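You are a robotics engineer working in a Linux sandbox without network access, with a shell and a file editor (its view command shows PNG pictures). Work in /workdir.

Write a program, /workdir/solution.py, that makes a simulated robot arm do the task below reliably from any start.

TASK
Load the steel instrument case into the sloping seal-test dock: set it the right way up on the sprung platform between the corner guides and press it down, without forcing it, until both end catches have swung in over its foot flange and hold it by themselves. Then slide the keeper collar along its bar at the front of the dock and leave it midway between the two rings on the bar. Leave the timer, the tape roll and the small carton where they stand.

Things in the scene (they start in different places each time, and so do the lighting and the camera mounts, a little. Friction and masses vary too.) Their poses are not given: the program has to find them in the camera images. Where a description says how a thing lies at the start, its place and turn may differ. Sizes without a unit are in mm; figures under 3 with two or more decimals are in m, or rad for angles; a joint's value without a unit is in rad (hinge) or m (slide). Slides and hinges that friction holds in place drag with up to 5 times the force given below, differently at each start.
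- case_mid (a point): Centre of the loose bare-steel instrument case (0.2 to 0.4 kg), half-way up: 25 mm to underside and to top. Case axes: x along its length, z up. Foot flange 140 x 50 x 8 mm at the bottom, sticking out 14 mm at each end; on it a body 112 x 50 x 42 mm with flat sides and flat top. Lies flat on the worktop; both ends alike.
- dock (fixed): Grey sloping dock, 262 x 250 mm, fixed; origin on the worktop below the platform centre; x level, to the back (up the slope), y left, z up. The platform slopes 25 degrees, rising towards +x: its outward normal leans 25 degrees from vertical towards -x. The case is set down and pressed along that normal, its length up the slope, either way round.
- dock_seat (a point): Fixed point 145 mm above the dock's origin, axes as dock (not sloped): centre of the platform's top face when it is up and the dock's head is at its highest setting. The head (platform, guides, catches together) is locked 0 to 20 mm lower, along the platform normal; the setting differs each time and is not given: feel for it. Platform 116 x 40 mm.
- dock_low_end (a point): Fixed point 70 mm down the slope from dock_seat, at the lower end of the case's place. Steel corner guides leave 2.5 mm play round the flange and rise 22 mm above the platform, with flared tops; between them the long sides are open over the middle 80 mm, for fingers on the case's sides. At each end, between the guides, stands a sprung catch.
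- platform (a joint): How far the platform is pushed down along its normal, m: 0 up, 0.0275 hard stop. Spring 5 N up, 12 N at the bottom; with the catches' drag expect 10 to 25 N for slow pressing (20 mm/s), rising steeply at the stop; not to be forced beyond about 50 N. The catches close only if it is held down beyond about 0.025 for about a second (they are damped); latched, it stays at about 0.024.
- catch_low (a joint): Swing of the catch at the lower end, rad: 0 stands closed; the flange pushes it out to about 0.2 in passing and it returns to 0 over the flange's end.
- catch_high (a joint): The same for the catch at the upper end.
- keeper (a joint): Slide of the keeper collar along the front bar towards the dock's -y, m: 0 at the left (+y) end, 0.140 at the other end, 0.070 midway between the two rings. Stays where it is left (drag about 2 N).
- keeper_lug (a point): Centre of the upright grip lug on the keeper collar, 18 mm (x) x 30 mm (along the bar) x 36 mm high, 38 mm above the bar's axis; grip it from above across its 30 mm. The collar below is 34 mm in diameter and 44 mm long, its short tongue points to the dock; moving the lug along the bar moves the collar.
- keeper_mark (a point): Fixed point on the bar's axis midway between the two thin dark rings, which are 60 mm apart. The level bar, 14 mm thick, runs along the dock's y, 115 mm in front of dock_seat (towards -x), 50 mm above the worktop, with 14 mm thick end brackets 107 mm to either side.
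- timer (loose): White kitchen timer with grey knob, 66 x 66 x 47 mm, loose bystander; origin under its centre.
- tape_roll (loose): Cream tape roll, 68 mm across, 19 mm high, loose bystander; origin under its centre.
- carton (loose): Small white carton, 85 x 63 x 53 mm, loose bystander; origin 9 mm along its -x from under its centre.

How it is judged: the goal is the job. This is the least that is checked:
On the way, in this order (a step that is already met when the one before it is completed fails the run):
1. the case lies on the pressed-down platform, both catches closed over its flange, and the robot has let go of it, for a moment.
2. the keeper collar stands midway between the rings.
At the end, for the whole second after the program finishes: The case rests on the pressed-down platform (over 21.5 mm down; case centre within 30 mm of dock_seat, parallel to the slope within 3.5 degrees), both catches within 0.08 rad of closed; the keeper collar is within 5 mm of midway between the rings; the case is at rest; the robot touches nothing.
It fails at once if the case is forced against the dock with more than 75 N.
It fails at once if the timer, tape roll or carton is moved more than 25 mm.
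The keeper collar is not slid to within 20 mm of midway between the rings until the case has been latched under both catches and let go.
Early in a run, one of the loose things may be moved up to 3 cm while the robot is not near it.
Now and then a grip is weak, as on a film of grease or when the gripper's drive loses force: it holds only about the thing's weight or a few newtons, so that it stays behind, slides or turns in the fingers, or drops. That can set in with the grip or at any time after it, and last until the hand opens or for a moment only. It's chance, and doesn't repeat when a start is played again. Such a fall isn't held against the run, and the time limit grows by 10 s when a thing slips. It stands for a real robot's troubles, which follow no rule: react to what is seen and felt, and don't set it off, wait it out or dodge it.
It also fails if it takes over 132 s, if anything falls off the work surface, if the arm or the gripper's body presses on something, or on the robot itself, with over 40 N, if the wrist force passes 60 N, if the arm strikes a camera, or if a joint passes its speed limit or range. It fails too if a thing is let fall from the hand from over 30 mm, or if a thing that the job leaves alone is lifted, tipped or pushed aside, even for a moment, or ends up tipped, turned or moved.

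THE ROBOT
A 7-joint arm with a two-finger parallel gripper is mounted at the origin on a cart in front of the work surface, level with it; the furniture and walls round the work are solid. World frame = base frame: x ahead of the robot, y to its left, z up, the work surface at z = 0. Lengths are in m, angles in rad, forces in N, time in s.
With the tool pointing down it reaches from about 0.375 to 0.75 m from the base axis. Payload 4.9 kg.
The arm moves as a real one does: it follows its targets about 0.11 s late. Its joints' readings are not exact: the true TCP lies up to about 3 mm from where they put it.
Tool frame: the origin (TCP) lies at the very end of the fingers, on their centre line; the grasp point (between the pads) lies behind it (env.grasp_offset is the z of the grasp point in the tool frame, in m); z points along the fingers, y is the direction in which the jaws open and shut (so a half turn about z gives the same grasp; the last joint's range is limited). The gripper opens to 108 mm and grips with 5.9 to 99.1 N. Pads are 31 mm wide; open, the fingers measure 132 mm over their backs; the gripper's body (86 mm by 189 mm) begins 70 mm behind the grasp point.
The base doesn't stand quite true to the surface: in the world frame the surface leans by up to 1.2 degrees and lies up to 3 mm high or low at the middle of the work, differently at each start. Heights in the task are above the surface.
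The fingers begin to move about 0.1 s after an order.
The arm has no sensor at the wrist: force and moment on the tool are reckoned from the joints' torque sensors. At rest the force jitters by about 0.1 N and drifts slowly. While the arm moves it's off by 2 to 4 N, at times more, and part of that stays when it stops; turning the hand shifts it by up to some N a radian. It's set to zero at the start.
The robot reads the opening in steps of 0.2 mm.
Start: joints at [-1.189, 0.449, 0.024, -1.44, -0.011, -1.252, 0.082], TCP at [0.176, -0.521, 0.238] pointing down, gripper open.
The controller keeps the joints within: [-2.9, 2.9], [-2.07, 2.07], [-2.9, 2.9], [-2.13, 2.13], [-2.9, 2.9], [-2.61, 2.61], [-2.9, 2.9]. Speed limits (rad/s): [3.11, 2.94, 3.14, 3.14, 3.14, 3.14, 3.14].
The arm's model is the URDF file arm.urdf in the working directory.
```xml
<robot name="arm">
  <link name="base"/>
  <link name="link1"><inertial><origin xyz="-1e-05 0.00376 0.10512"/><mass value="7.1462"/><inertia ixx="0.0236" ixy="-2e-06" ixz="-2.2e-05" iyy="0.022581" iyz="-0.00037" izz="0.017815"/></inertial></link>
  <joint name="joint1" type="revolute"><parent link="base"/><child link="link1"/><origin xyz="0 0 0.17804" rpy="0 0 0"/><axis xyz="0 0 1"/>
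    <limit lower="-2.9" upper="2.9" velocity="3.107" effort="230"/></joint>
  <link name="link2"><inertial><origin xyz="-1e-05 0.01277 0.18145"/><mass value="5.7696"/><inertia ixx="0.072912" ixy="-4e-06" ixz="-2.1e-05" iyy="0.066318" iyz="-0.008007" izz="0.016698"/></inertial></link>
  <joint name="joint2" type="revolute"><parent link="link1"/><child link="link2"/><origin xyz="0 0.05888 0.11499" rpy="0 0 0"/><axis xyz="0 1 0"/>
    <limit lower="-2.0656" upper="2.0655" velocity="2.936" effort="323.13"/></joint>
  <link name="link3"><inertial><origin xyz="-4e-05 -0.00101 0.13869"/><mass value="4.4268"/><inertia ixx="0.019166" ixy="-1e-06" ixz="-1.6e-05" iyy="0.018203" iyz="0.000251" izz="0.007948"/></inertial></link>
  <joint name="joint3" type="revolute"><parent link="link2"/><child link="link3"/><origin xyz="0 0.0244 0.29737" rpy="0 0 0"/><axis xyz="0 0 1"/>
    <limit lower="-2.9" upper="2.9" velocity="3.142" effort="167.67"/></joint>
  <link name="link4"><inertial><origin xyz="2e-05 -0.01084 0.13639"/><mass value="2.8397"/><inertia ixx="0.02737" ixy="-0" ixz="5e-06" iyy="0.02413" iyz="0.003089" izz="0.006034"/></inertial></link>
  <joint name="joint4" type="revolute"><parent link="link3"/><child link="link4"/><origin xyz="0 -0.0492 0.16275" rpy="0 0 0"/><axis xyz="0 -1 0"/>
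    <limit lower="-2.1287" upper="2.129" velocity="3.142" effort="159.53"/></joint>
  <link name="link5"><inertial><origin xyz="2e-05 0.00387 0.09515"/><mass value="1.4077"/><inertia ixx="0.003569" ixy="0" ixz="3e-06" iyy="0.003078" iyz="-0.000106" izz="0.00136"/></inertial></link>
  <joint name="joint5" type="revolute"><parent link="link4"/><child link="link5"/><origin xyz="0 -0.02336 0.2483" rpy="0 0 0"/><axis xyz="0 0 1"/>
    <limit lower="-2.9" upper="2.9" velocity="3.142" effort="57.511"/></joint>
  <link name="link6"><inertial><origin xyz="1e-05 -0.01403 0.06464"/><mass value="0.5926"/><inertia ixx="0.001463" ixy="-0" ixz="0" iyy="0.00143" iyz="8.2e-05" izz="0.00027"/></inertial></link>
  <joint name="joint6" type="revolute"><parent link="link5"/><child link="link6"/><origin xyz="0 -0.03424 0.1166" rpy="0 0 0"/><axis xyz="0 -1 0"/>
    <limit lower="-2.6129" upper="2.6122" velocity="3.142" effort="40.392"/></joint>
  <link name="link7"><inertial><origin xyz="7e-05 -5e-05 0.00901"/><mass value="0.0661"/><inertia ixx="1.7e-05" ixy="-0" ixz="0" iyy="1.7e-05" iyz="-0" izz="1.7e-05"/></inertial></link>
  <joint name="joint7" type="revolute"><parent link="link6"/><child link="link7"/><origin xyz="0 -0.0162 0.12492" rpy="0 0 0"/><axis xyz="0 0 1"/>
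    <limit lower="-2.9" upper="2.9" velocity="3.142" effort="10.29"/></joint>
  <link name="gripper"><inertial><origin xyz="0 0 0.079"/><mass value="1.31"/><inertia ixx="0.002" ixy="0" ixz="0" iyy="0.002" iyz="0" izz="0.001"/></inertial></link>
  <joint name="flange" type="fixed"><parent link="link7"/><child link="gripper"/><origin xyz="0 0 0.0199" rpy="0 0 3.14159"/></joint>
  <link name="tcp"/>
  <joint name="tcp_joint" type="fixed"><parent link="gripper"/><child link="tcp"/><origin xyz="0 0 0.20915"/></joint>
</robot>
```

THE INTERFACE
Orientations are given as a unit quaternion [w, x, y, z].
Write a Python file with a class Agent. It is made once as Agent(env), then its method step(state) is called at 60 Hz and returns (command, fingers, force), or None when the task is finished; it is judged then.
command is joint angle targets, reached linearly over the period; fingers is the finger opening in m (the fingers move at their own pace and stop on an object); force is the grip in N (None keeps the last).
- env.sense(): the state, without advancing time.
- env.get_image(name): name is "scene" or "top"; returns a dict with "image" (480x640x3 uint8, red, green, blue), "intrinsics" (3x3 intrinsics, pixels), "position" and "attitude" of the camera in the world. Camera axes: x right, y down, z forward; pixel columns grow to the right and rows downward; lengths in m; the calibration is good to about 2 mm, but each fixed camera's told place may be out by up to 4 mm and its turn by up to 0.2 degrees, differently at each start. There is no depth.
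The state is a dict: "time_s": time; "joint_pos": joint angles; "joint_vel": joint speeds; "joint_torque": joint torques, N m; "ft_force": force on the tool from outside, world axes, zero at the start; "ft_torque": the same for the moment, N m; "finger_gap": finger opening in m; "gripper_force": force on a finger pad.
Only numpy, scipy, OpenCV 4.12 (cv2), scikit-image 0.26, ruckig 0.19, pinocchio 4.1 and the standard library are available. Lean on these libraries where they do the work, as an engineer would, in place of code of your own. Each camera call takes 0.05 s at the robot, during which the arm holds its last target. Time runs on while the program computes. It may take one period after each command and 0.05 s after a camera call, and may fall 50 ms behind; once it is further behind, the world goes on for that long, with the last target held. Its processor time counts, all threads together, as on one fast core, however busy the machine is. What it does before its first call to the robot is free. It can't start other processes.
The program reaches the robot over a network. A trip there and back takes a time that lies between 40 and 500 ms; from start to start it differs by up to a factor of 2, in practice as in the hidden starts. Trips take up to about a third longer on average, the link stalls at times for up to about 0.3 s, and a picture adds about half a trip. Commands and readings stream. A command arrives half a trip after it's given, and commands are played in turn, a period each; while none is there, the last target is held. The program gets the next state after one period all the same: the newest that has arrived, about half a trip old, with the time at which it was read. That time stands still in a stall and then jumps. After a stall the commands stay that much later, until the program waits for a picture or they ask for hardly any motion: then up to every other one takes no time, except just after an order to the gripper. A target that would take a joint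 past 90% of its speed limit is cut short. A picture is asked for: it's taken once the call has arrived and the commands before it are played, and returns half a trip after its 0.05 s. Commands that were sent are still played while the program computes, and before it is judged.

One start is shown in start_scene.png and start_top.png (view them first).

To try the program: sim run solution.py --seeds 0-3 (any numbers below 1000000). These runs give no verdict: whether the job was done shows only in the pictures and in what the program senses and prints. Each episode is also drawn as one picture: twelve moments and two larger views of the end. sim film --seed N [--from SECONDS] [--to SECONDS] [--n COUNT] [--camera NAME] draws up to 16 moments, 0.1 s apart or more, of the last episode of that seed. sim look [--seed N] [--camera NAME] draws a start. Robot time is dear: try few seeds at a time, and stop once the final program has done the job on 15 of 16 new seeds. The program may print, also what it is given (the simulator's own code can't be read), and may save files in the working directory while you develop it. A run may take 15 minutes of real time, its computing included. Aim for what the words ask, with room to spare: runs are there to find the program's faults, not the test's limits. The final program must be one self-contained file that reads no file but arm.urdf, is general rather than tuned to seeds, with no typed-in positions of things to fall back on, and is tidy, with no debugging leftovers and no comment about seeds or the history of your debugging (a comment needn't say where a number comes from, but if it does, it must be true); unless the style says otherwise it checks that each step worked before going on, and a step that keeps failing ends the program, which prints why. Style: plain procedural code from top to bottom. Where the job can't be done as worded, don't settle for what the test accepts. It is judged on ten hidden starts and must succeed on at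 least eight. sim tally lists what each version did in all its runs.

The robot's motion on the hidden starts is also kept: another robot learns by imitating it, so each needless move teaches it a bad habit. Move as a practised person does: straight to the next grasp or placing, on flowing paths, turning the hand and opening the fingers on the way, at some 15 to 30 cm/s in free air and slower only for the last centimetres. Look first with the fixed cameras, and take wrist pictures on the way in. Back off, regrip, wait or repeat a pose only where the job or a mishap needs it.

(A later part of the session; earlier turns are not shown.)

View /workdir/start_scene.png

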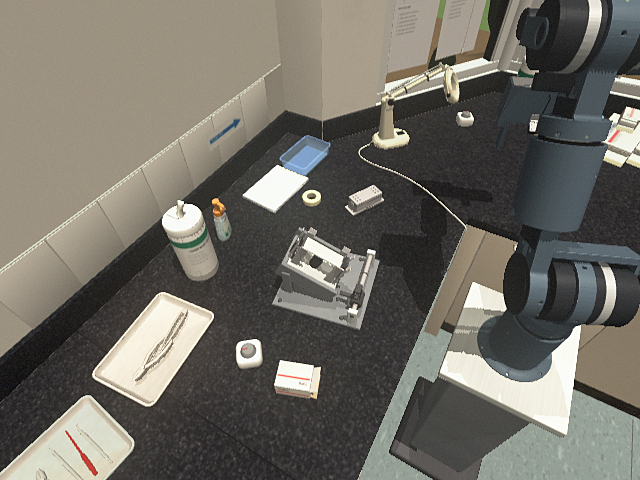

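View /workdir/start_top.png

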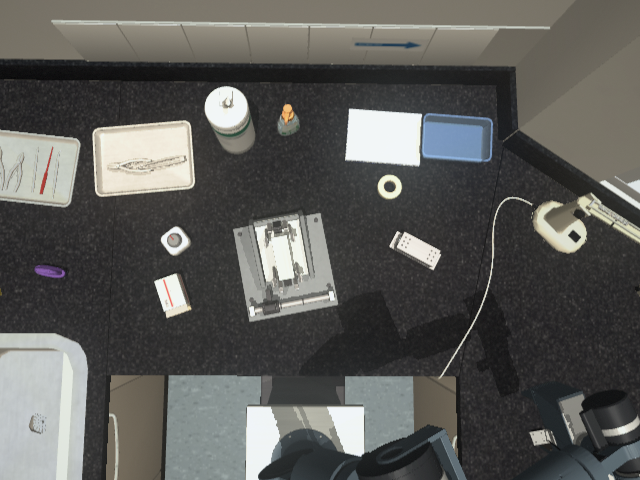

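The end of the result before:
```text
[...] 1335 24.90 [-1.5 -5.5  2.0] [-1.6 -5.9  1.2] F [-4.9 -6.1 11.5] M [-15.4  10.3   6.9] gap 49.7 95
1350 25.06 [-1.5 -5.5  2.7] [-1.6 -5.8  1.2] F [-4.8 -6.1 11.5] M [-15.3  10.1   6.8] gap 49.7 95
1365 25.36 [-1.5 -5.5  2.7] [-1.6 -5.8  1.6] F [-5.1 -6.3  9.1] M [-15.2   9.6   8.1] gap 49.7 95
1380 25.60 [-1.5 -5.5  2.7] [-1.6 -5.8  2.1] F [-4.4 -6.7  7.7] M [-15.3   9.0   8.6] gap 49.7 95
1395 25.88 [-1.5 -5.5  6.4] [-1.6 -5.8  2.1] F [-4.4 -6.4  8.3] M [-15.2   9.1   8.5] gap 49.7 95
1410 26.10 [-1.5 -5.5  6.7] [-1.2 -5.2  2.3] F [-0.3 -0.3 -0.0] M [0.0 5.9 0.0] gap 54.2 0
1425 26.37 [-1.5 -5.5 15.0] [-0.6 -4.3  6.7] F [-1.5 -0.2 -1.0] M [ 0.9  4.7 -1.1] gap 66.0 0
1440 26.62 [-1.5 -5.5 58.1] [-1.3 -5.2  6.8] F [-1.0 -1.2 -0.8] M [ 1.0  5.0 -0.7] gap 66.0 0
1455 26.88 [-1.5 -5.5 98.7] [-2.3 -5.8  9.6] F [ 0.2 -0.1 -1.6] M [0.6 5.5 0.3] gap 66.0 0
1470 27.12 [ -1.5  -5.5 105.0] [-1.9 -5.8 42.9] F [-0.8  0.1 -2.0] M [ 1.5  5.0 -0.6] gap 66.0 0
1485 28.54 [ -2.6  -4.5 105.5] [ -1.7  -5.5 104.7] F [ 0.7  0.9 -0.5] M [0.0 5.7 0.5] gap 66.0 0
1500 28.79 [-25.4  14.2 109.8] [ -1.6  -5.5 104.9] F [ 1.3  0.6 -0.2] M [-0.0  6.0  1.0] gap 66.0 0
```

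```bash
cd /workdir; python3 dev/show.py 8e1d2d 12.5 40 15 | cut -c6- ; cp /tmp/a.png /tmp/b.png;  python3 dev/show.py f024a6 12.5 25 15 | cut -c6-; python3 dev/show.py 502dbd 0 0
```

View /tmp/b.png

View /tmp/a.png

```text
12.51 [-0.7 -2.5 10.5] [-0.6 -2.6 12.5] F [-4.3 -1.3 -0.4] M [-1.9 12.7  1.8] gap 49.7 95
12.72 [-0.7 -2.5  9.3] [-0.3 -2.5 11.7] F [-5.2 -1.5  3.6] M [-2.2 12.4  1.8] gap 49.7 95
13.00 [-0.7 -2.5  8.0] [-0.4 -2.4 10.2] F [-3.4 -2.3  4.4] M [-3.1  8.6  1.3] gap 49.7 95
13.26 [-0.7 -2.5  7.9] [-0.5 -2.4  8.8] F [-4.3 -2.7  5.3] M [-3.8  9.7  1.6] gap 49.7 95
13.50 [-0.7 -2.5  7.9] [-0.6 -2.4  8.0] F [-5.4 -2.1  6.4] M [-1.9 11.3  2.3] gap 49.7 95
13.75 [-0.7 -2.5  7.8] [-0.6 -2.4  7.9] F [-5.5 -2.1  6.5] M [-2.1 11.4  2.4] gap 49.7 95
14.01 [-0.7 -2.5  6.5] [-0.6 -2.4  8.0] F [-5.6 -2.0  6.6] M [-2.0 11.4  2.5] gap 49.7 95
14.19 [-0.7 -2.5  5.3] [-0.6 -2.4  7.5] F [-5.4 -1.8  6.9] M [-1.2 11.4  2.4] gap 49.7 95
14.50 [-0.7 -2.5  4.0] [-0.7 -2.4  5.9] F [-4.5 -1.6  7.1] M [-1.0  9.4  2.1] gap 49.7 95
14.74 [-0.7 -2.5  2.8] [-0.8 -2.5  4.7] F [-4.7 -1.6  6.4] M [-1.2  9.7  2.4] gap 49.7 95
14.95 [-0.7 -2.5  1.5] [-0.7 -2.5  3.7] F [-4.2 -1.4  6.8] M [-0.9  8.7  2.1] gap 49.7 95
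15.22 [-0.7 -2.5  0.3] [-0.7 -2.5  2.5] F [-4.5 -1.9  8.4] M [-1.3  9.1  2.2] gap 49.7 95
15.51 [-0.7 -2.5 -0.1] [-0.7 -2.5  1.1] F [-5.2 -2.0  8.3] M [-1.7 10.0  2.5] gap 49.7 95
15.75 [-0.7 -2.5 -0.1] [-0.7 -2.5  0.0] F [-3.6 -1.1  7.7] M [-0.5  7.3  1.8] gap 49.7 95
16.00 [-0.7 -2.5 -0.1] [-0.8 -2.5 -0.0] F [-4.0 -0.9  7.8] M [-0.3  8.2  2.1] gap 49.7 95
16.23 [-0.7 -2.5 -1.2] [-0.7 -2.5 -0.0] F [-4.1 -0.8  7.8] M [-0.3  8.1  2.0] gap 49.7 95
16.49 [-0.7 -2.5 -2.5] [-0.7 -2.5 -0.5] F [-4.0 -0.8  7.6] M [-0.3  8.1  2.0] gap 49.7 95
16.75 [-0.7 -2.5 -3.7] [-0.7 -2.5 -1.6] F [-5.2 -0.4  8.5] M [ 0.5 10.1  2.5] gap 49.7 95
17.00 [-0.7 -2.5 -5.0] [-0.7 -2.5 -2.8] F [-4.1 -2.0  8.1] M [-2.0  8.6  2.0] gap 49.7 95
17.25 [-0.7 -2.5 -6.2] [-0.7 -2.5 -4.0] F [-5.0 -1.5  9.1] M [-1.2  9.5  2.3] gap 49.7 95
17.50 [-0.7 -2.5 -7.5] [-0.7 -2.5 -5.3] F [-5.1 -3.4  7.5] M [-4.6  9.2  2.3] gap 49.7 95
17.76 [-0.7 -2.5 -8.1] [-0.7 -2.5 -6.6] F [-6.2 -1.5  8.3] M [-1.0 11.0  2.9] gap 49.7 95
18.01 [-0.7 -2.5 -8.1] [-0.7 -2.4 -7.8] F [-4.5 -1.3  8.8] M [-0.4  8.1  2.3] gap 49.7 95
18.23 [-0.7 -2.5 -8.1] [-0.7 -2.5 -8.0] F [-4.3 -1.1  9.0] M [0.2 7.5 2.1] gap 49.7 95
18.46 [-0.7 -2.5 -9.0] [-0.7 -2.5 -8.0] F [-4.3 -1.0  8.9] M [-0.2  7.4  2.1] gap 49.7 95
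18.76 [ -0.7  -2.5 -10.2] [-0.7 -2.5 -8.1] F [-4.9 -1.0  9.0] M [-0.1  8.6  2.4] gap 49.7 95
19.01 [ -0.7  -2.5 -11.5] [-0.7 -2.5 -9.4] F [-4.5 -1.9  8.7] M [-1.6  7.7  2.0] gap 49.7 95
19.25 [ -0.7  -2.5 -12.7] [ -0.7  -2.4 -10.6] F [-4.3 -0.6  8.8] M [0.4 7.6 2.2] gap 49.7 95
19.48 [ -0.7  -2.5 -13.4] [ -0.7  -2.5 -11.7] F [-5.1 -1.1  9.3] M [-0.3  8.6  2.3] gap 49.7 95
19.74 [ -0.7  -2.5 -13.9] [ -0.7  -2.4 -12.9] F [-4.3 -0.6  9.1] M [1.0 6.2 2.0] gap 49.7 95
20.01 [ -0.7  -2.5 -14.4] [ -0.7  -2.5 -13.5] F [-4.8 -0.6 10.5] M [0.9 7.9 2.1] gap 49.7 95
20.25 [ -0.7  -2.5 -14.9] [ -0.7  -2.4 -13.9] F [-4.9 -0.5 10.4] M [1.0 8.3 2.2] gap 49.7 95
20.48 [ -0.7  -2.5 -15.4] [ -0.7  -2.5 -14.4] F [-4.1 -1.1  9.9] M [-0.4  7.1  1.7] gap 49.7 95
20.72 [ -0.7  -2.5 -15.9] [ -0.7  -2.4 -14.9] F [-4.2 -0.8  9.6] M [0.1 7.1 1.7] gap 49.7 95
20.98 [ -0.7  -2.5 -16.4] [ -0.7  -2.4 -15.5] F [-5.0 -1.1 10.3] M [-0.0  8.2  2.1] gap 49.7 95
21.26 [ -0.7  -2.5 -16.9] [ -0.7  -2.4 -15.8] F [-6.8 -1.2 16.1] M [0.1 9.6 2.0] gap 49.7 95
21.50 [ -0.7  -2.5 -17.4] [ -0.8  -2.4 -16.0] F [-8.9 -0.9 21.5] M [ 0.7 11.7  2.1] gap 49.7 95
21.76 [ -0.7  -2.5 -17.9] [ -0.8  -2.4 -16.2] F [-10.8  -0.9  26.5] M [ 0.7 13.8  2.1] gap 49.7 95
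22.01 [ -0.7  -2.5 -18.2] [ -0.6  -2.4 -16.3] F [-11.1  -1.8  31.2] M [-0.8 13.1  1.7] gap 49.7 95
22.15 [ -0.7  -2.5 -18.2] [ -0.4  -2.3 -16.4] F [-12.4  -1.7  36.0] M [-0.5 15.3  1.9] gap 49.7 95
22.50 [ -0.7  -2.5 -18.2] [ -0.3  -2.3 -16.4] F [-12.7  -1.8  36.9] M [-0.5 16.4  1.9] gap 49.7 95
22.73 [ -0.7  -2.5 -18.2] [ -0.3  -2.4 -16.4] F [-12.8  -1.7  37.0] M [-0.7 16.4  2.0] gap 49.7 95
22.98 [ -0.7  -2.5 -18.2] [ -0.3  -2.3 -16.4] F [-12.7  -1.8  36.9] M [-0.5 16.2  1.8] gap 49.7 95
23.23 [ -0.7  -2.5 -18.2] [ -0.3  -2.4 -16.4] F [-12.7  -1.9  37.0] M [-0.6 16.3  1.9] gap 49.7 95
23.51 [ -1.3  -2.5 -18.2] [ -0.3  -2.3 -16.4] F [-12.7  -1.8  37.0] M [-0.4 16.3  2.0] gap 49.7 95
23.73 [ -1.7  -2.5 -18.2] [ -0.3  -2.3 -16.4] F [-12.7  -1.9  37.0] M [-0.6 16.2  1.9] gap 49.7 95
23.98 [ -1.7  -2.5 -18.2] [ -0.1  -2.2 -16.4] F [-12.3  -2.7  37.8] M [-2.9 15.6  2.2] gap 49.7 95
24.06 [ -2.1  -2.5 -18.2] [ -0.1  -2.2 -16.4] F [-11.8  -2.8  37.1] M [-3.5 14.9  2.1] gap 49.7 95
24.45 [ -2.7  -2.5 -18.2] [ -0.1  -2.3 -16.4] F [-11.6  -2.9  37.3] M [-3.8 14.6  2.1] gap 49.7 95
24.74 [ -2.7  -2.5 -18.2] [ -0.1  -2.3 -16.4] F [-10.1  -3.2  38.8] M [-4.5 11.5  2.4] gap 49.7 95
24.99 [ -2.8  -2.5 -18.2] [ -0.2  -2.2 -16.5] F [-8.9 -3.3 38.1] M [-5.0  9.2  2.5] gap 49.7 95
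25.26 [ -3.7  -2.5 -18.2] [ -0.2  -2.2 -16.5] F [-8.9 -3.2 38.0] M [-5.2  9.2  2.3] gap 49.7 95
25.51 [ -3.7  -2.5 -18.2] [ -0.2  -2.2 -16.5] F [-5.6 -3.7 39.0] M [-6.2  3.1  2.3] gap 49.7 95
25.73 [ -3.7  -2.5 -18.2] [ -0.2  -2.2 -16.5] F [-5.0 -3.8 38.6] M [-6.5  2.1  2.1] gap 49.7 95
25.96 [ -3.7  -1.5 -18.2] [ -0.2  -2.2 -16.5] F [-5.1 -3.9 38.6] M [-6.7  2.1  2.2] gap 49.7 95
26.23 [ -3.7  -1.5 -18.2] [ -0.2  -2.2 -16.4] F [-5.2 -4.0 38.5] M [-7.0  2.5  2.4] gap 49.7 95
26.49 [ -3.7  -1.5 -18.2] [ -0.2  -2.0 -16.4] F [-5.4 -5.8 31.5] M [-10.5   3.0   1.8] gap 49.7 95
26.73 [ -3.7  -3.2 -18.2] [ -0.2  -2.0 -16.4] F [-5.5 -5.7 31.3] M [-10.2   3.3   2.0] gap 49.7 95
26.92 [ -3.7  -3.5 -18.2] [ -0.2  -2.0 -16.4] F [-5.5 -5.8 31.3] M [-10.4   3.2   1.9] gap 49.7 95
27.25 [ -3.7  -3.5 -18.2] [ -0.2  -2.0 -16.4] F [-4.7 -2.5 36.0] M [-4.6  2.0  0.2] gap 49.7 95
27.48 [ -3.7  -2.9 -18.2] [ -0.2  -2.0 -16.5] F [-4.8 -2.3 36.1] M [-4.7  1.9  0.2] gap 49.7 95
27.74 [ -3.7  -2.5 -18.2] [ -0.2  -2.0 -16.4] F [-4.7 -2.5 36.0] M [-4.7  2.1  0.2] gap 49.7 95
28.01 [ -3.7  -2.5 -18.2] [ -0.2  -2.0 -16.4] F [-5.6 -2.5 36.2] M [-4.4  3.9  2.8] gap 49.7 95
28.23 [ -3.7  -2.5 -17.8] [ -0.2  -2.0 -16.4] F [-5.8 -2.4 36.1] M [-4.1  4.3  2.8] gap 49.7 95
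28.42 [ -3.7  -2.5 -17.2] [ -0.2  -2.0 -16.4] F [-5.8 -2.2 36.3] M [-4.2  4.2  2.8] gap 49.7 95
28.74 [ -3.7  -2.5 -17.2] [ -0.2  -2.0 -16.4] F [-3.9 -2.3 29.5] M [-4.1 -0.1  2.6] gap 49.7 95
29.00 [ -3.7  -2.5 -17.1] [ -0.2  -2.0 -16.4] F [-2.6 -2.2 23.2] M [-3.9 -2.6  2.2] gap 49.7 95
29.23 [ -3.7  -2.5 -16.2] [ -0.2  -2.0 -16.3] F [-2.8 -2.3 23.1] M [-3.8 -2.8  2.3] gap 49.7 95
29.48 [ -3.7  -2.5 -16.2] [ -0.5  -2.0 -16.1] F [-1.8 -1.9 14.2] M [-2.9 -2.1  1.8] gap 49.7 95
29.74 [ -3.7  -2.5 -16.2] [ -1.0  -2.2 -16.1] F [-2.5 -1.4 13.3] M [-2.0 -0.4  2.2] gap 49.7 95
30.01 [ -3.7  -2.5 -15.2] [ -0.9  -2.2 -16.1] F [-2.6 -1.5 13.4] M [-1.9 -0.3  2.2] gap 49.7 95
30.15 [ -3.7  -2.5 -15.2] [ -1.0  -2.2 -16.0] F [-2.5 -1.1 12.4] M [-1.1  0.4  2.2] gap 49.7 95
30.48 [ -3.7  -2.5 -15.2] [ -1.2  -2.3 -15.4] F [-0.6 -1.4  7.8] M [-2.4 -2.5  2.0] gap 49.7 95
30.76 [ -3.7  -2.5 -13.2] [ -1.2  -2.3 -15.4] F [-0.5 -1.4  7.9] M [-2.4 -2.6  1.9] gap 49.7 95
31.01 [ -3.7  -2.5 -11.2] [ -2.1  -2.7 -15.5] F [-2.8 -1.9 -0.8] M [-3.5 10.1  1.2] gap 51.8 0
31.26 [-3.7 -2.5 -7.0] [ -3.8  -2.4 -11.9] F [-3.6 -2.0 -2.2] M [-4.6 11.7  1.4] gap 65.8 0
31.46 [-3.7 -2.5 30.8] [ -3.8  -2.3 -11.2] F [-4.0 -2.1 -1.5] M [-4.3 12.2  1.6] gap 66.0 0
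31.73 [-3.7 -2.5 84.4] [-4.8 -3.0  1.8] F [-4.7 -2.5 -2.6] M [-4.7 13.3  1.8] gap 66.0 0
32.00 [ -3.7  -2.5 104.7] [-3.9 -3.5 57.9] F [-4.7 -1.1 -1.5] M [-2.6 13.3  2.1] gap 66.0 0
32.26 [ -3.7  -2.5 105.0] [-5.4 -3.7 82.2] F [-4.1 -1.9 -2.9] M [-3.7 11.7  1.4] gap 66.0 0
33.45 [-11.8   6.0 108.0] [ -3.8  -2.5 104.9] F [-4.0 -2.2  0.6] M [-3.8 11.8  1.5] gap 66.0 0
33.72 [-49.4  38.4 104.5] [ -4.1  -1.6 105.0] F [-3.4 -2.5 -0.3] M [-4.4 11.8  1.7] gap 66.0 0
33.98 [-92.1  60.4  65.9] [-22.8  16.0 109.3] F [-2.8 -3.8 -0.5] M [-6.6 10.3  1.2] gap 66.0 0
34.18 [-121.7   66.3   16.8] [-57.5  44.9 102.1] F [-3.7 -1.7  2.1] M [-3.0  9.9  1.7] gap 66.0 0
34.39 [-131.5   66.5   -3.6] [-91.5  61.7  67.3] F [-3.2 -1.6  1.3] M [-2.5  7.4  2.2] gap 66.0 0
34.71 [-131.7   66.5   -4.0] [-126.6   66.1    9.9] F [-4.6 -1.9  1.0] M [-1.7  7.4  2.7] gap 66.0 0
34.97 [-131.7   66.5   -4.0] [-130.9   67.2   -1.7] F [-3.2 -1.3  1.7] M [-1.0  5.7  2.0] gap 66.0 0
35.19 [-131.7   66.5   -4.0] [-131.4   66.9   -3.4] F [-3.9 -1.4  2.2] M [-1.1  7.5  2.7] gap 51.6 0
35.48 [-131.7   64.9   -4.0] [-131.4   65.7   -3.6] F [-2.4 -5.4  8.3] M [-8.0  9.9  8.3] gap 29.9 30
35.72 [-131.7   44.0   -4.0] [-131.4   65.7   -3.6] F [-2.9 -4.7  8.9] M [-6.1 11.2  7.4] gap 29.9 30
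35.98 [-131.7   19.0   -4.0] [-131.4   58.5   -3.7] F [-0.5  5.4 16.3] M [11.2 14.3 -2.6] gap 29.9 30
36.22 [-131.7   -1.3   -4.0] [-131.5   34.2   -3.6] F [-1.5  5.5 13.7] M [11.7 13.9 -2.1] gap 29.9 30
36.48 [-131.7   -2.5   -4.0] [-131.5    8.6   -3.6] F [-1.5  5.2 13.3] M [11.8 13.8 -1.7] gap 29.9 30
36.71 [-131.7   -2.5   -4.0] [-131.5   -1.3   -3.6] F [-3.5  4.1 14.8] M [10.8 17.7  0.8] gap 29.9 30
36.97 [-131.7   -2.5   -4.0] [-131.8   -2.1   -4.0] F [-3.9  0.0  1.6] M [0.7 7.0 1.9] gap 46.4 0
37.21 [-127.5   -2.4    5.2] [-131.7   -2.3   -4.0] F [-3.7 -0.5  1.4] M [-0.1  6.8  2.1] gap 55.9 0
37.48 [-107.8   -1.9   48.3] [-132.1   -2.8   -3.2] F [-4.0 -1.4  0.7] M [-1.3  6.4  2.4] gap 56.0 0
37.71 [-87.1  -1.4  93.5] [-122.0   -2.5   18.8] F [-4.9 -1.4 -0.8] M [-2.4  6.8  3.1] gap 56.0 0
37.98 [-81.8  -1.2 105.1] [-96.3  -1.4  72.4] F [-4.1 -2.3 -0.1] M [-4.0  6.3  3.4] gap 56.0 0
38.66 [-81.8  -1.0 105.1] [-81.8  -1.3 105.1] F [-4.0 -1.2 -0.3] M [-2.2  5.9  2.8] gap 56.0 0
38.81 [-87.1  11.7  93.5] [-81.8  -1.3 105.2] F [-3.9 -1.4 -0.4] M [-2.7  5.6  2.7] gap 56.0 0
39.17 [-109.6   20.5   44.3] [-81.6  -0.3 104.9] F [-4.2 -1.8  0.6] M [-2.4  6.7  3.0] gap 56.0 0
39.42 [-128.4   21.6    3.2] [-89.5  14.8  85.4] F [-2.9 -2.8  3.3] M [-3.6  6.5  3.3] gap 56.0 0
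12.72 [ 1.5 -3.5 13.1] [ 1.5 -3.5 15.9] F [-0.2  4.4  1.1] M [0.4 4.5 3.6] gap 49.7 94
12.98 [ 1.5 -3.5 11.8] [ 1.5 -3.4 14.6] F [ 0.3  3.6 -0.1] M [0.5 5.4 3.1] gap 49.7 94
13.22 [ 1.5 -3.5 10.6] [ 1.5 -3.4 13.4] F [-0.3  3.8  0.4] M [0.3 5.1 3.2] gap 49.7 94
13.48 [ 1.5 -3.5  9.3] [ 1.7 -3.5 12.3] F [0.5 4.7 5.0] M [0.5 5.1 3.9] gap 49.7 94
13.70 [ 1.5 -3.5  8.5] [ 1.8 -3.5 11.2] F [0.1 4.4 5.2] M [0.1 5.3 3.5] gap 49.7 94
13.99 [ 1.5 -3.5  8.5] [ 1.8 -3.5  9.6] F [0.6 4.0 5.1] M [-1.0  4.7  3.5] gap 49.7 94
14.24 [ 1.5 -3.5  8.5] [ 1.7 -3.5  8.5] F [1.4 4.1 5.7] M [-1.4  3.6  4.0] gap 49.7 94
14.49 [ 1.5 -3.5  7.8] [ 1.6 -3.5  8.5] F [1.0 3.8 6.0] M [-1.9  3.6  4.0] gap 49.7 94
14.71 [ 1.5 -3.5  6.6] [ 1.7 -3.5  8.5] F [1.0 4.2 5.9] M [-1.2  3.7  4.2] gap 49.7 94
14.99 [ 1.5 -3.5  5.3] [ 1.6 -3.4  8.0] F [1.1 3.8 6.5] M [-1.0  3.0  3.4] gap 49.7 94
15.23 [ 1.5 -3.5  4.1] [ 1.4 -3.4  6.7] F [0.5 3.7 6.7] M [-0.3  3.5  3.0] gap 49.7 94
15.39 [ 1.5 -3.5  2.8] [ 1.4 -3.4  5.9] F [0.5 3.8 6.8] M [0.1 3.5 3.0] gap 49.7 94
15.72 [ 1.5 -3.5  1.6] [ 1.4 -3.4  4.2] F [-0.5  4.3  7.7] M [1.0 4.5 3.1] gap 49.7 94
15.99 [ 1.5 -3.5  0.5] [ 1.4 -3.4  2.9] F [-1.4  4.7  8.5] M [1.3 4.8 3.0] gap 49.7 94
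16.23 [ 1.5 -3.5  0.5] [ 1.4 -3.4  1.7] F [-0.8  4.5  9.6] M [1.2 4.2 2.9] gap 49.7 94
16.46 [ 1.5 -3.5  0.5] [ 1.4 -3.4  0.7] F [-0.4  4.5  9.5] M [1.4 4.2 2.9] gap 49.7 94
16.66 [ 1.5 -3.5  0.1] [ 1.4 -3.4  0.5] F [-0.5  4.8  9.5] M [1.3 4.2 3.2] gap 49.7 94
16.94 [ 1.5 -3.5 -1.2] [ 1.4 -3.4  0.5] F [-0.6  4.7  9.6] M [1.4 4.4 3.2] gap 49.7 94
17.17 [ 1.5 -3.5 -2.4] [ 1.4 -3.4  0.4] F [-0.6  5.1 10.2] M [1.4 4.2 3.7] gap 49.7 94
17.48 [ 1.5 -3.5 -3.7] [ 1.4 -3.4 -1.2] F [ 0.0  5.2 10.0] M [1.8 5.0 3.5] gap 49.7 94
17.73 [ 1.5 -3.5 -4.9] [ 1.4 -3.4 -2.4] F [0.2 5.7 7.7] M [1.6 4.5 4.1] gap 49.7 94
17.96 [ 1.5 -3.5 -6.2] [ 1.4 -3.4 -3.4] F [-0.2  5.8  8.3] M [1.5 4.3 4.1] gap 49.7 94
18.22 [ 1.5 -3.5 -7.4] [ 1.5 -3.4 -4.6] F [0.0 4.2 9.5] M [1.0 4.0 2.9] gap 49.7 94
18.49 [ 1.5 -3.5 -7.5] [ 1.4 -3.4 -6.0] F [-0.6  4.7  9.6] M [1.2 4.2 3.0] gap 49.7 94
18.74 [ 1.5 -3.5 -7.5] [ 1.5 -3.4 -7.2] F [0.2 4.1 8.9] M [1.4 4.8 2.7] gap 49.7 94
18.98 [ 1.5 -3.5 -7.7] [ 1.4 -3.4 -7.5] F [0.2 4.1 9.0] M [1.3 4.8 2.8] gap 49.7 94
19.23 [ 1.5 -3.5 -8.9] [ 1.5 -3.4 -7.5] F [0.2 4.0 9.0] M [1.2 4.8 2.6] gap 49.7 94
19.48 [  1.5  -3.5 -10.2] [ 1.5 -3.4 -7.7] F [0.0 3.7 9.1] M [1.1 5.1 2.2] gap 49.7 94
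19.74 [  1.5  -3.5 -11.4] [ 1.5 -3.4 -9.1] F [-1.0  4.2  9.8] M [1.4 5.1 2.5] gap 49.7 94
19.96 [  1.5  -3.5 -12.6] [  1.5  -3.4 -10.2] F [-0.3  4.2  8.4] M [0.9 4.5 2.7] gap 49.7 94
20.14 [  1.5  -3.5 -13.1] [  1.5  -3.4 -11.0] F [-0.7  5.0  9.8] M [1.8 5.5 3.2] gap 49.7 94
20.39 [  1.5  -3.5 -13.6] [  1.5  -3.4 -12.3] F [-0.2  5.3  9.1] M [2.0 5.6 3.7] gap 49.7 94
20.73 [  1.5  -3.5 -14.1] [  1.5  -3.4 -13.0] F [-0.3  4.0 10.6] M [1.3 4.8 2.5] gap 49.7 94
20.98 [  1.5  -3.5 -14.6] [  1.5  -3.4 -13.5] F [-0.1  4.2 10.4] M [1.6 5.1 2.7] gap 49.7 94
21.23 [  1.5  -3.5 -15.1] [  1.5  -3.4 -14.0] F [ 0.1  4.0 10.2] M [1.5 5.4 2.6] gap 49.7 94
21.45 [  1.5  -3.5 -15.6] [  1.5  -3.4 -14.5] F [-0.1  4.6 10.7] M [1.7 5.1 3.0] gap 49.7 94
21.72 [  1.5  -3.5 -16.1] [  1.5  -3.4 -14.7] F [-1.5  5.9 18.1] M [3.3 8.5 3.0] gap 49.7 94
21.93 [  1.5  -3.5 -16.6] [  1.5  -3.4 -14.8] F [-3.2  6.8 26.3] M [ 4.5 12.2  3.1] gap 49.7 94
22.23 [  1.5  -3.5 -16.8] [  1.5  -3.4 -14.8] F [-5.3  7.6 36.1] M [ 6.2 17.3  3.1] gap 49.7 94
22.46 [  1.5  -3.5 -16.8] [  1.5  -3.4 -14.8] F [-6.7  8.2 42.3] M [ 7.8 20.1  2.9] gap 49.7 94
22.73 [  1.5  -3.5 -16.8] [  1.5  -3.4 -14.9] F [-7.4  8.7 45.0] M [ 8.2 21.3  3.2] gap 49.7 94
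22.94 [  1.5  -3.5 -16.8] [  1.5  -3.4 -14.9] F [-7.2  8.9 45.0] M [ 8.3 21.3  3.1] gap 49.7 94
23.18 [  1.5  -3.5 -16.8] [  1.5  -3.4 -14.9] F [-7.3  8.8 45.2] M [ 8.2 21.3  3.2] gap 49.7 94
23.47 [  1.5  -3.5 -16.8] [  1.5  -3.4 -14.9] F [-7.2  8.9 45.3] M [ 8.2 21.3  3.1] gap 49.7 94
23.72 [  0.8  -3.5 -16.8] [  1.6  -3.4 -14.9] F [-7.2  8.9 45.1] M [ 8.3 21.3  3.1] gap 49.7 94
23.99 [  0.5  -3.5 -16.8] [  1.6  -3.4 -14.9] F [-7.2  8.9 45.1] M [ 8.3 21.4  3.2] gap 49.7 94
24.14 [  0.5  -3.5 -16.8] [  1.5  -3.4 -14.8] F [-6.5  8.6 43.8] M [ 7.2 19.4  3.0] gap 49.7 94
24.49 [  0.1  -3.5 -16.8] [  1.5  -3.4 -14.9] F [-5.9 10.8 48.2] M [11.5 18.4  3.6] gap 49.7 94
24.73 [ -0.5  -3.5 -16.8] [  1.5  -3.4 -14.9] F [-5.9 10.8 48.4] M [11.6 18.5  3.7] gap 49.7 94
24.95 [ -0.5  -3.5 -16.8] [  1.5  -3.4 -14.9] F [-4.5 11.6 52.6] M [13.6 16.1  3.8] gap 49.7 94
   0 0.00 [-280.6 -626.2  239.9] [-280.6 -626.2  239.9] F [0.0 0.0 0.0] M [-0.0  0.1 -0.0] gap 107.5 0
```

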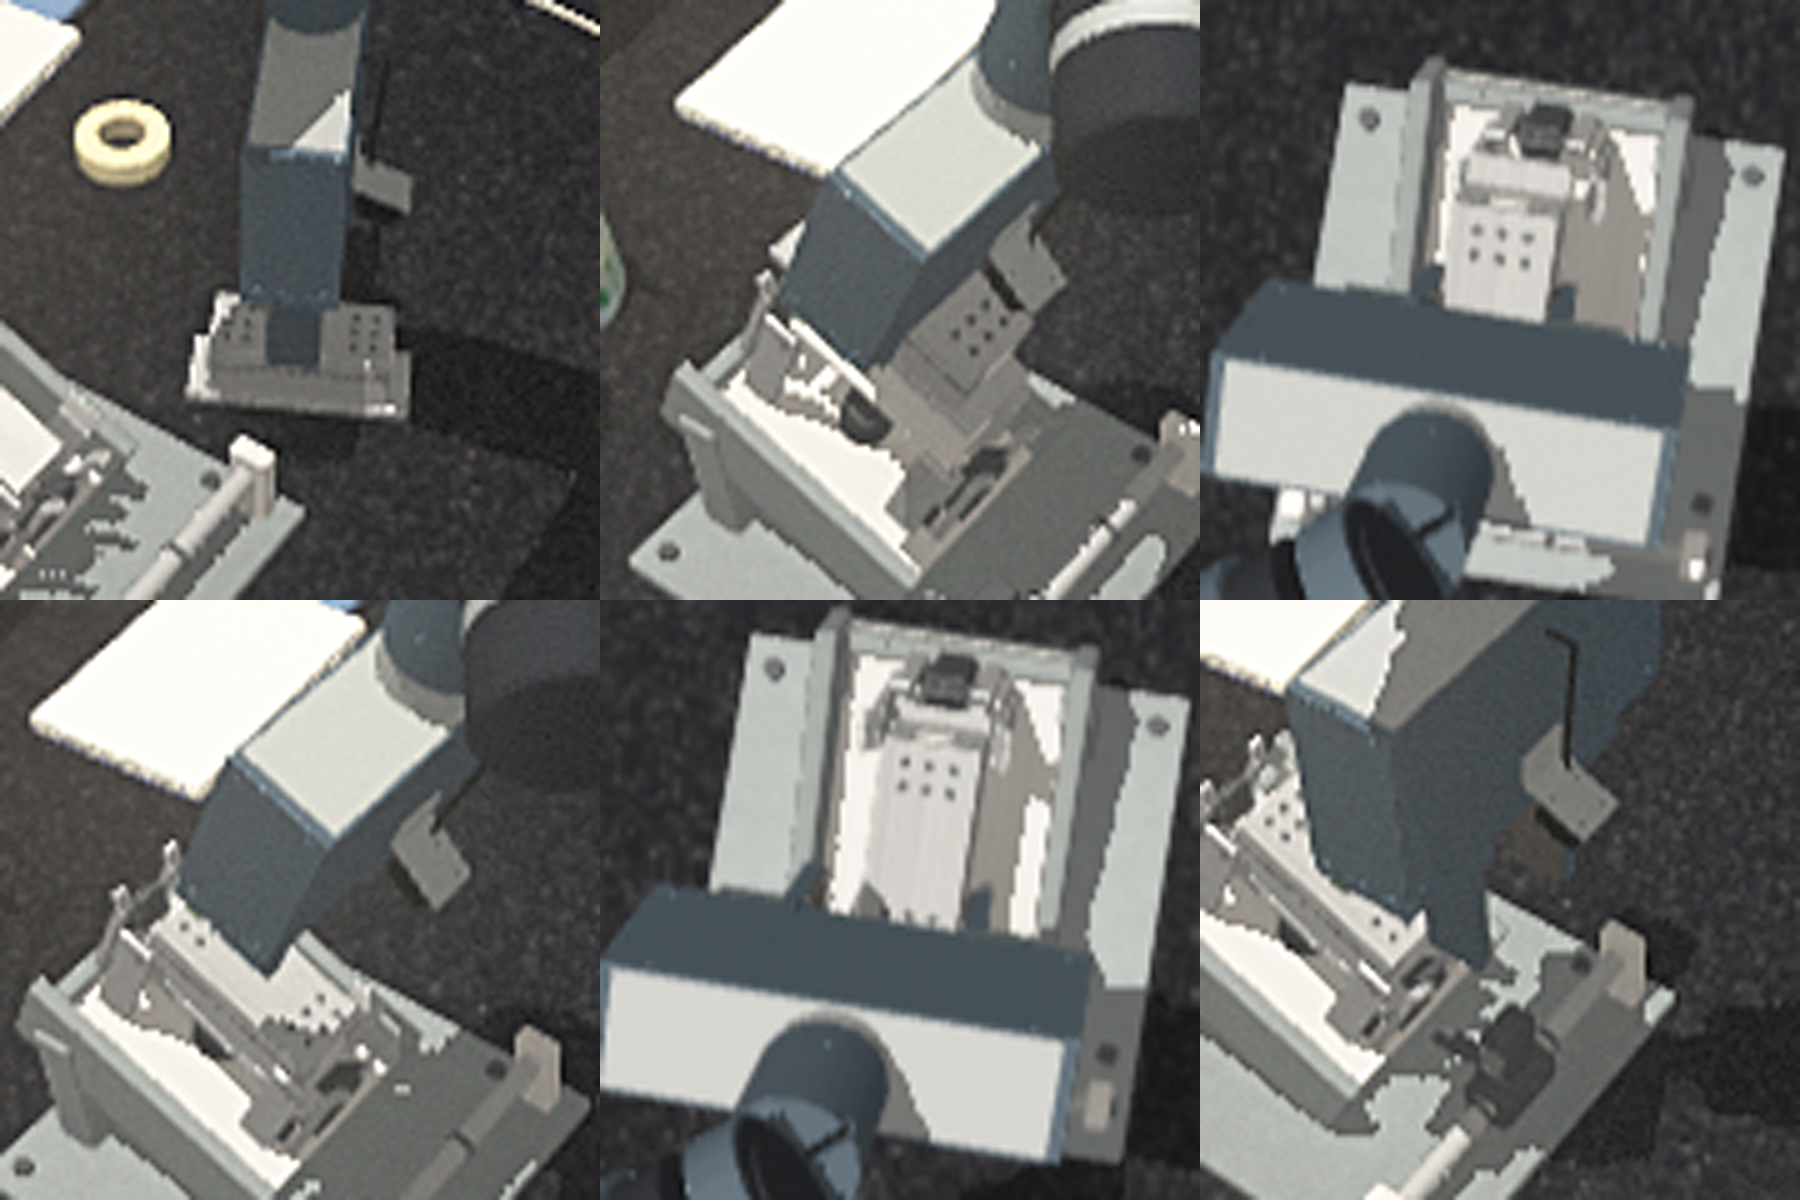

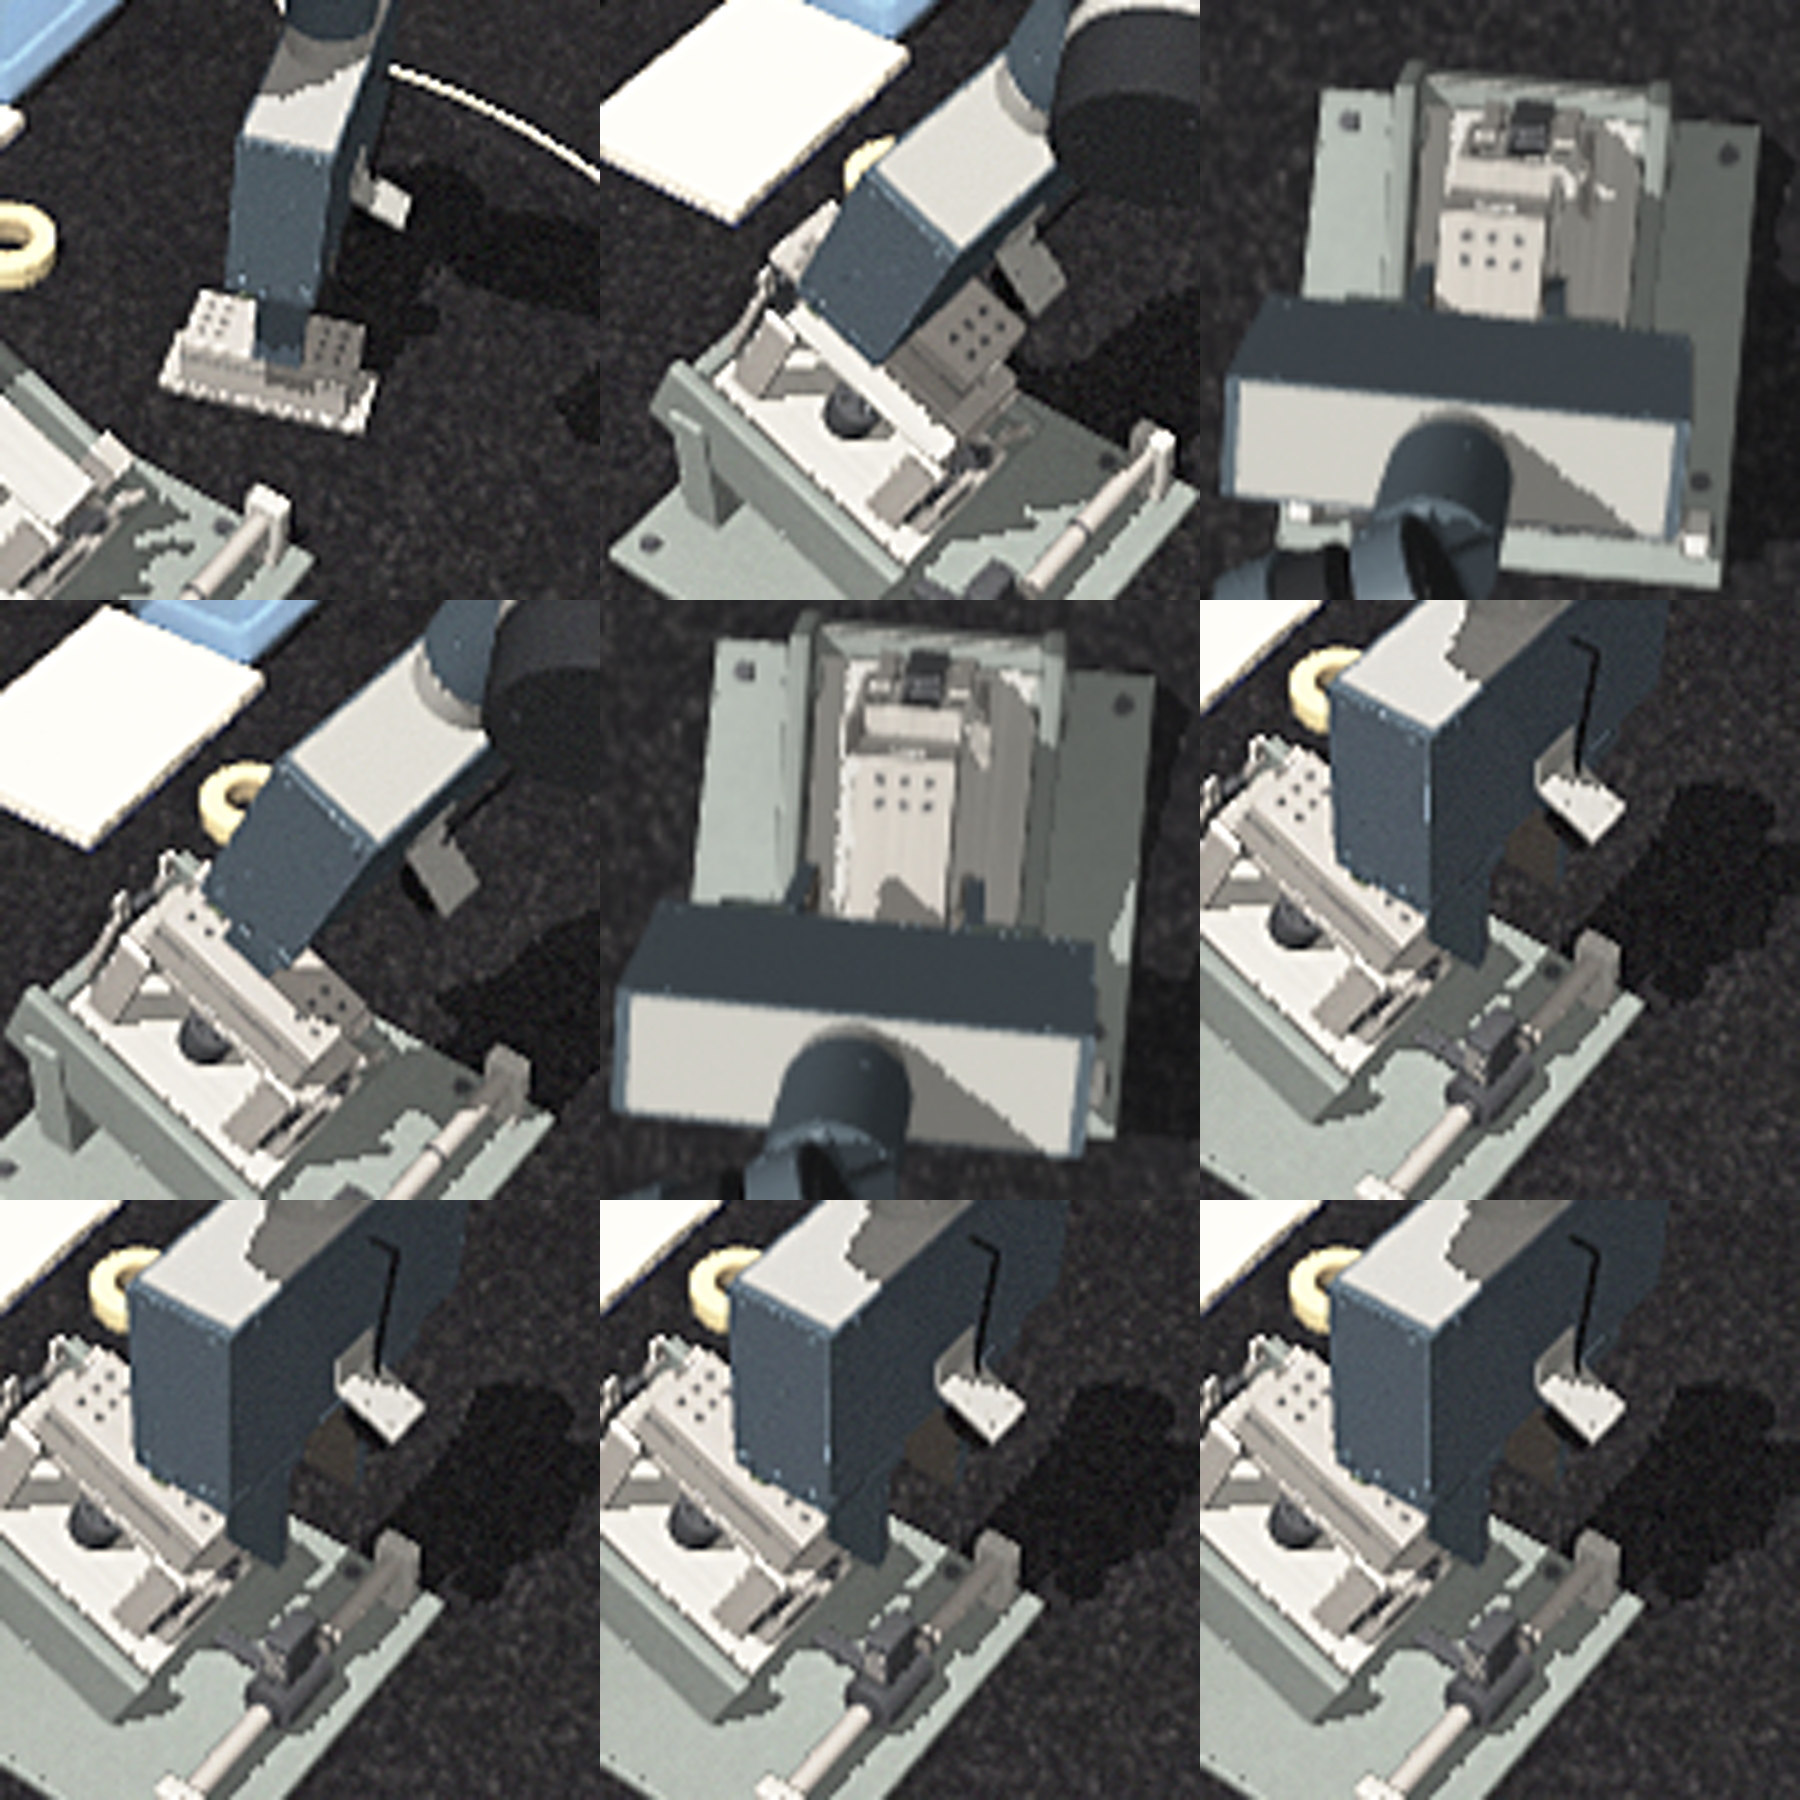

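```bash
cd /workdir/dev; cat > exp.py <<'E'

def press(arm, site, seated, gripping):
    axes = site.platform[:3, :3]
    aim = (arm.target[:3, 3] - seated[:3, 3]) @ axes
    arm.grip=95
    while 1:
        force = (arm.state["ft_force"] - arm.rest_force) @ axes
        if force[2]>22 or aim[2]<-.0265: break
        aim[2]-=(.015 if aim[2]>.012 else .005)*DT
        aim[:2]+=(np.array(OFF)*.001-aim[:2])*.1
        yield from send(arm, moved(seated, axes @ aim))
    yield from hold(arm,.5)
    v=yield from look(arm,site,'scene','top')
    find_case_near(v,site.platform@pose((CASE_Z+aim[2])*Z))
    raise Failure('exp')
E
i=0; for o in "0,-2" "-2,0"; do i=$((i+1)); (cat work.py exp.py logger.py; echo "OFF=($o)") > trial$i.py; done; cd ..; for i in 1 2; do sim run dev/trial$i.py --seeds 2 | tee /tmp/o; set -- $(grep -o '[0-9a-f]\{6\}.pkl' /tmp/o | cut -c1-6); python3 dev/show.py $1 11 29 20; done
```

```text
seed 2: ran (18.17 s, 0.49 s of it while the program computed)
  peaks (forces smoothed over 0.04 s; joint_speed as a share of its limit): {'wrist_N': 31.53, 'joint_speed': 0.38}
  printed:
    /workdir/logs/3d024f.pkl
    dock 0.8 0.98
    collar 57.0 0.74
    case [ 524.7 -179.8   23.3] 0.92
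    under [16.3  8. ] 0.2 29.6 0.84
    vents [-1.5  5.5  1. ] 0.0 [4.1 0.  0.  3.9]
    vents [-2.5 -1.5  0.5] 0.0 [3.8 0.  0.  3.9]
    Stopped: exp.
seed 2 drawn, picture: /workdir/pics/film_35_2.png
1 run
 500 11.00 [ 1.5 -7.5 22.4] [ 1.5 -7.6 26.2] F [-1.1 -0.4 -1.3] M [-0.9  8.4  0.2] gap 49.7 95
 520 11.32 [ 1.5 -7.5 20.8] [ 1.4 -7.8 23.3] F [-1.1  0.4  0.1] M [-2.2  8.5 -0.0] gap 49.7 95
 540 11.61 [ 1.5 -7.5 19.1] [ 1.3 -7.7 21.9] F [-2.0  0.7 -0.7] M [-1.7  7.9 -0.6] gap 49.7 95
 560 11.97 [ 1.5 -7.5 17.4] [ 1.2 -7.6 20.0] F [-0.5  0.3 -0.5] M [-1.8  8.6  0.6] gap 49.7 95
 580 12.34 [ 1.5 -7.5 15.8] [ 1.5 -7.5 18.2] F [-0.5  0.0 -1.3] M [-1.1  8.7  0.7] gap 49.7 95
 600 12.62 [ 1.5 -7.5 14.1] [ 1.5 -7.5 16.8] F [-1.6 -0.0 -0.8] M [-1.5  8.2 -0.3] gap 49.7 95
 620 13.00 [ 1.5 -7.5 12.4] [ 1.5 -7.5 14.9] F [-1.5 -0.0 -0.7] M [-1.6  8.3 -0.1] gap 49.7 95
 640 13.30 [ 1.5 -7.5 10.7] [ 1.5 -7.5 13.4] F [-1.7  0.3 -0.2] M [-2.0  8.2 -0.2] gap 49.7 95
 660 13.65 [ 1.5 -7.5  9.1] [ 1.4 -7.5 11.7] F [-2.8  0.9  3.6] M [-1.0 10.0  0.3] gap 49.7 95
 680 13.94 [ 1.5 -7.5  7.4] [ 1.5 -7.5 10.3] F [-3.1  0.3  4.5] M [-0.3 10.2  0.2] gap 49.7 95
 700 14.28 [ 1.5 -7.5  5.7] [ 1.1 -7.5  8.7] F [-6.4  1.0  9.9] M [ 0.3 15.0  0.0] gap 49.7 95
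 720 14.67 [ 1.5 -7.5  4.1] [ 0.4 -7.6  6.9] F [-9.2  1.8 14.8] M [ 0.3 21.8  0.9] gap 49.7 95
 740 15.01 [ 1.5 -7.5  2.4] [-0.4 -7.7  5.2] F [-13.7   1.8  19.2] M [ 0.4 27.7  0.3] gap 49.7 95
 760 15.34 [ 1.5 -7.5  2.1] [-1.1 -7.8  3.6] F [-16.8   2.0  23.2] M [ 1.0 33.8  0.6] gap 49.7 95
 780 15.67 [ 1.5 -7.5  2.1] [-1.3 -7.8  2.6] F [-17.8   2.4  28.0] M [ 0.1 35.3  1.2] gap 49.7 95
seed 2: ran (18.43 s, 0.42 s of it while the program computed)
  peaks (forces smoothed over 0.04 s; joint_speed as a share of its limit): {'wrist_N': 34.45, 'joint_speed': 0.38}
  printed:
    /workdir/logs/56031d.pkl
    dock 0.8 0.98
    collar 57.0 0.74
    case [ 524.7 -179.8   23.3] 0.92
    under [16.3  8. ] 0.2 29.8 0.83
    vents [-1.5  5.5  1. ] 0.0 [4.1 0.  0.  3.9]
    vents [-2.5  0.   0.5] -0.9 [3.7 0.1 0.  3.9]
    Stopped: exp.
seed 2 drawn, picture: /workdir/pics/film_36_2.png
1 run
 520 11.27 [-0.5 -5.5 20.7] [-0.5 -5.6 23.3] F [-0.9  0.8 -0.3] M [-2.3  8.5  0.2] gap 49.7 95
 540 11.54 [-0.5 -5.5 19.1] [-0.6 -5.8 21.9] F [-1.6 -0.0 -0.6] M [-1.6  8.2 -0.3] gap 49.7 95
 560 11.94 [-0.5 -5.5 17.4] [-0.7 -6.0 19.8] F [-0.6 -1.3 -0.2] M [-5.6  8.7  1.4] gap 49.7 95
 580 12.28 [-0.5 -5.5 15.8] [-0.8 -5.9 18.1] F [-0.8 -2.5 -0.6] M [-8.3  8.6  2.2] gap 49.7 95
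 600 12.61 [-0.5 -5.5 14.1] [-0.7 -5.9 16.5] F [-1.5 -4.6 -0.7] M [-11.6   9.0   2.8] gap 49.7 95
 620 12.93 [-0.5 -5.5 12.4] [-0.6 -5.9 15.0] F [-1.6 -5.7  0.8] M [-13.8   8.9   3.1] gap 49.7 95
 640 13.25 [-0.5 -5.5 10.8] [-0.5 -5.9 13.4] F [-1.6 -5.2  1.4] M [-14.3   8.4   3.1] gap 49.7 95
 660 13.61 [-0.5 -5.5  9.1] [-0.3 -5.9 11.7] F [-2.5 -5.0  4.8] M [-13.6   8.2   3.0] gap 49.7 95
 680 13.94 [-0.5 -5.5  7.4] [-0.1 -5.9 10.2] F [-1.4 -5.0  4.1] M [-13.0   7.9   3.6] gap 49.7 95
 700 14.27 [-0.5 -5.5  5.7] [-0.1 -5.9  8.6] F [-1.9 -4.5  5.4] M [-13.0   8.3   3.5] gap 49.7 95
 720 14.60 [-0.5 -5.5  4.1] [-0.2 -5.9  7.1] F [-2.8 -3.7  9.8] M [-13.5  10.3   3.6] gap 49.7 95
 740 14.90 [-0.5 -5.5  2.4] [-0.7 -5.9  5.6] F [-6.1 -4.1 12.7] M [-12.0  14.9   3.0] gap 49.7 95
 760 15.28 [-0.5 -5.5  0.8] [-1.4 -5.9  3.8] F [-9.9 -3.8 18.0] M [-11.1  20.4   2.6] gap 49.7 95
 780 15.60 [-0.5 -5.5  0.6] [-1.5 -5.9  2.6] F [-11.6  -2.4  29.0] M [-11.5  23.6   3.7] gap 49.7 95
 800 15.94 [-0.5 -5.5  0.6] [-1.6 -5.8  1.9] F [-12.9  -2.3  33.1] M [-11.1  24.9   3.8] gap 49.7 95
```

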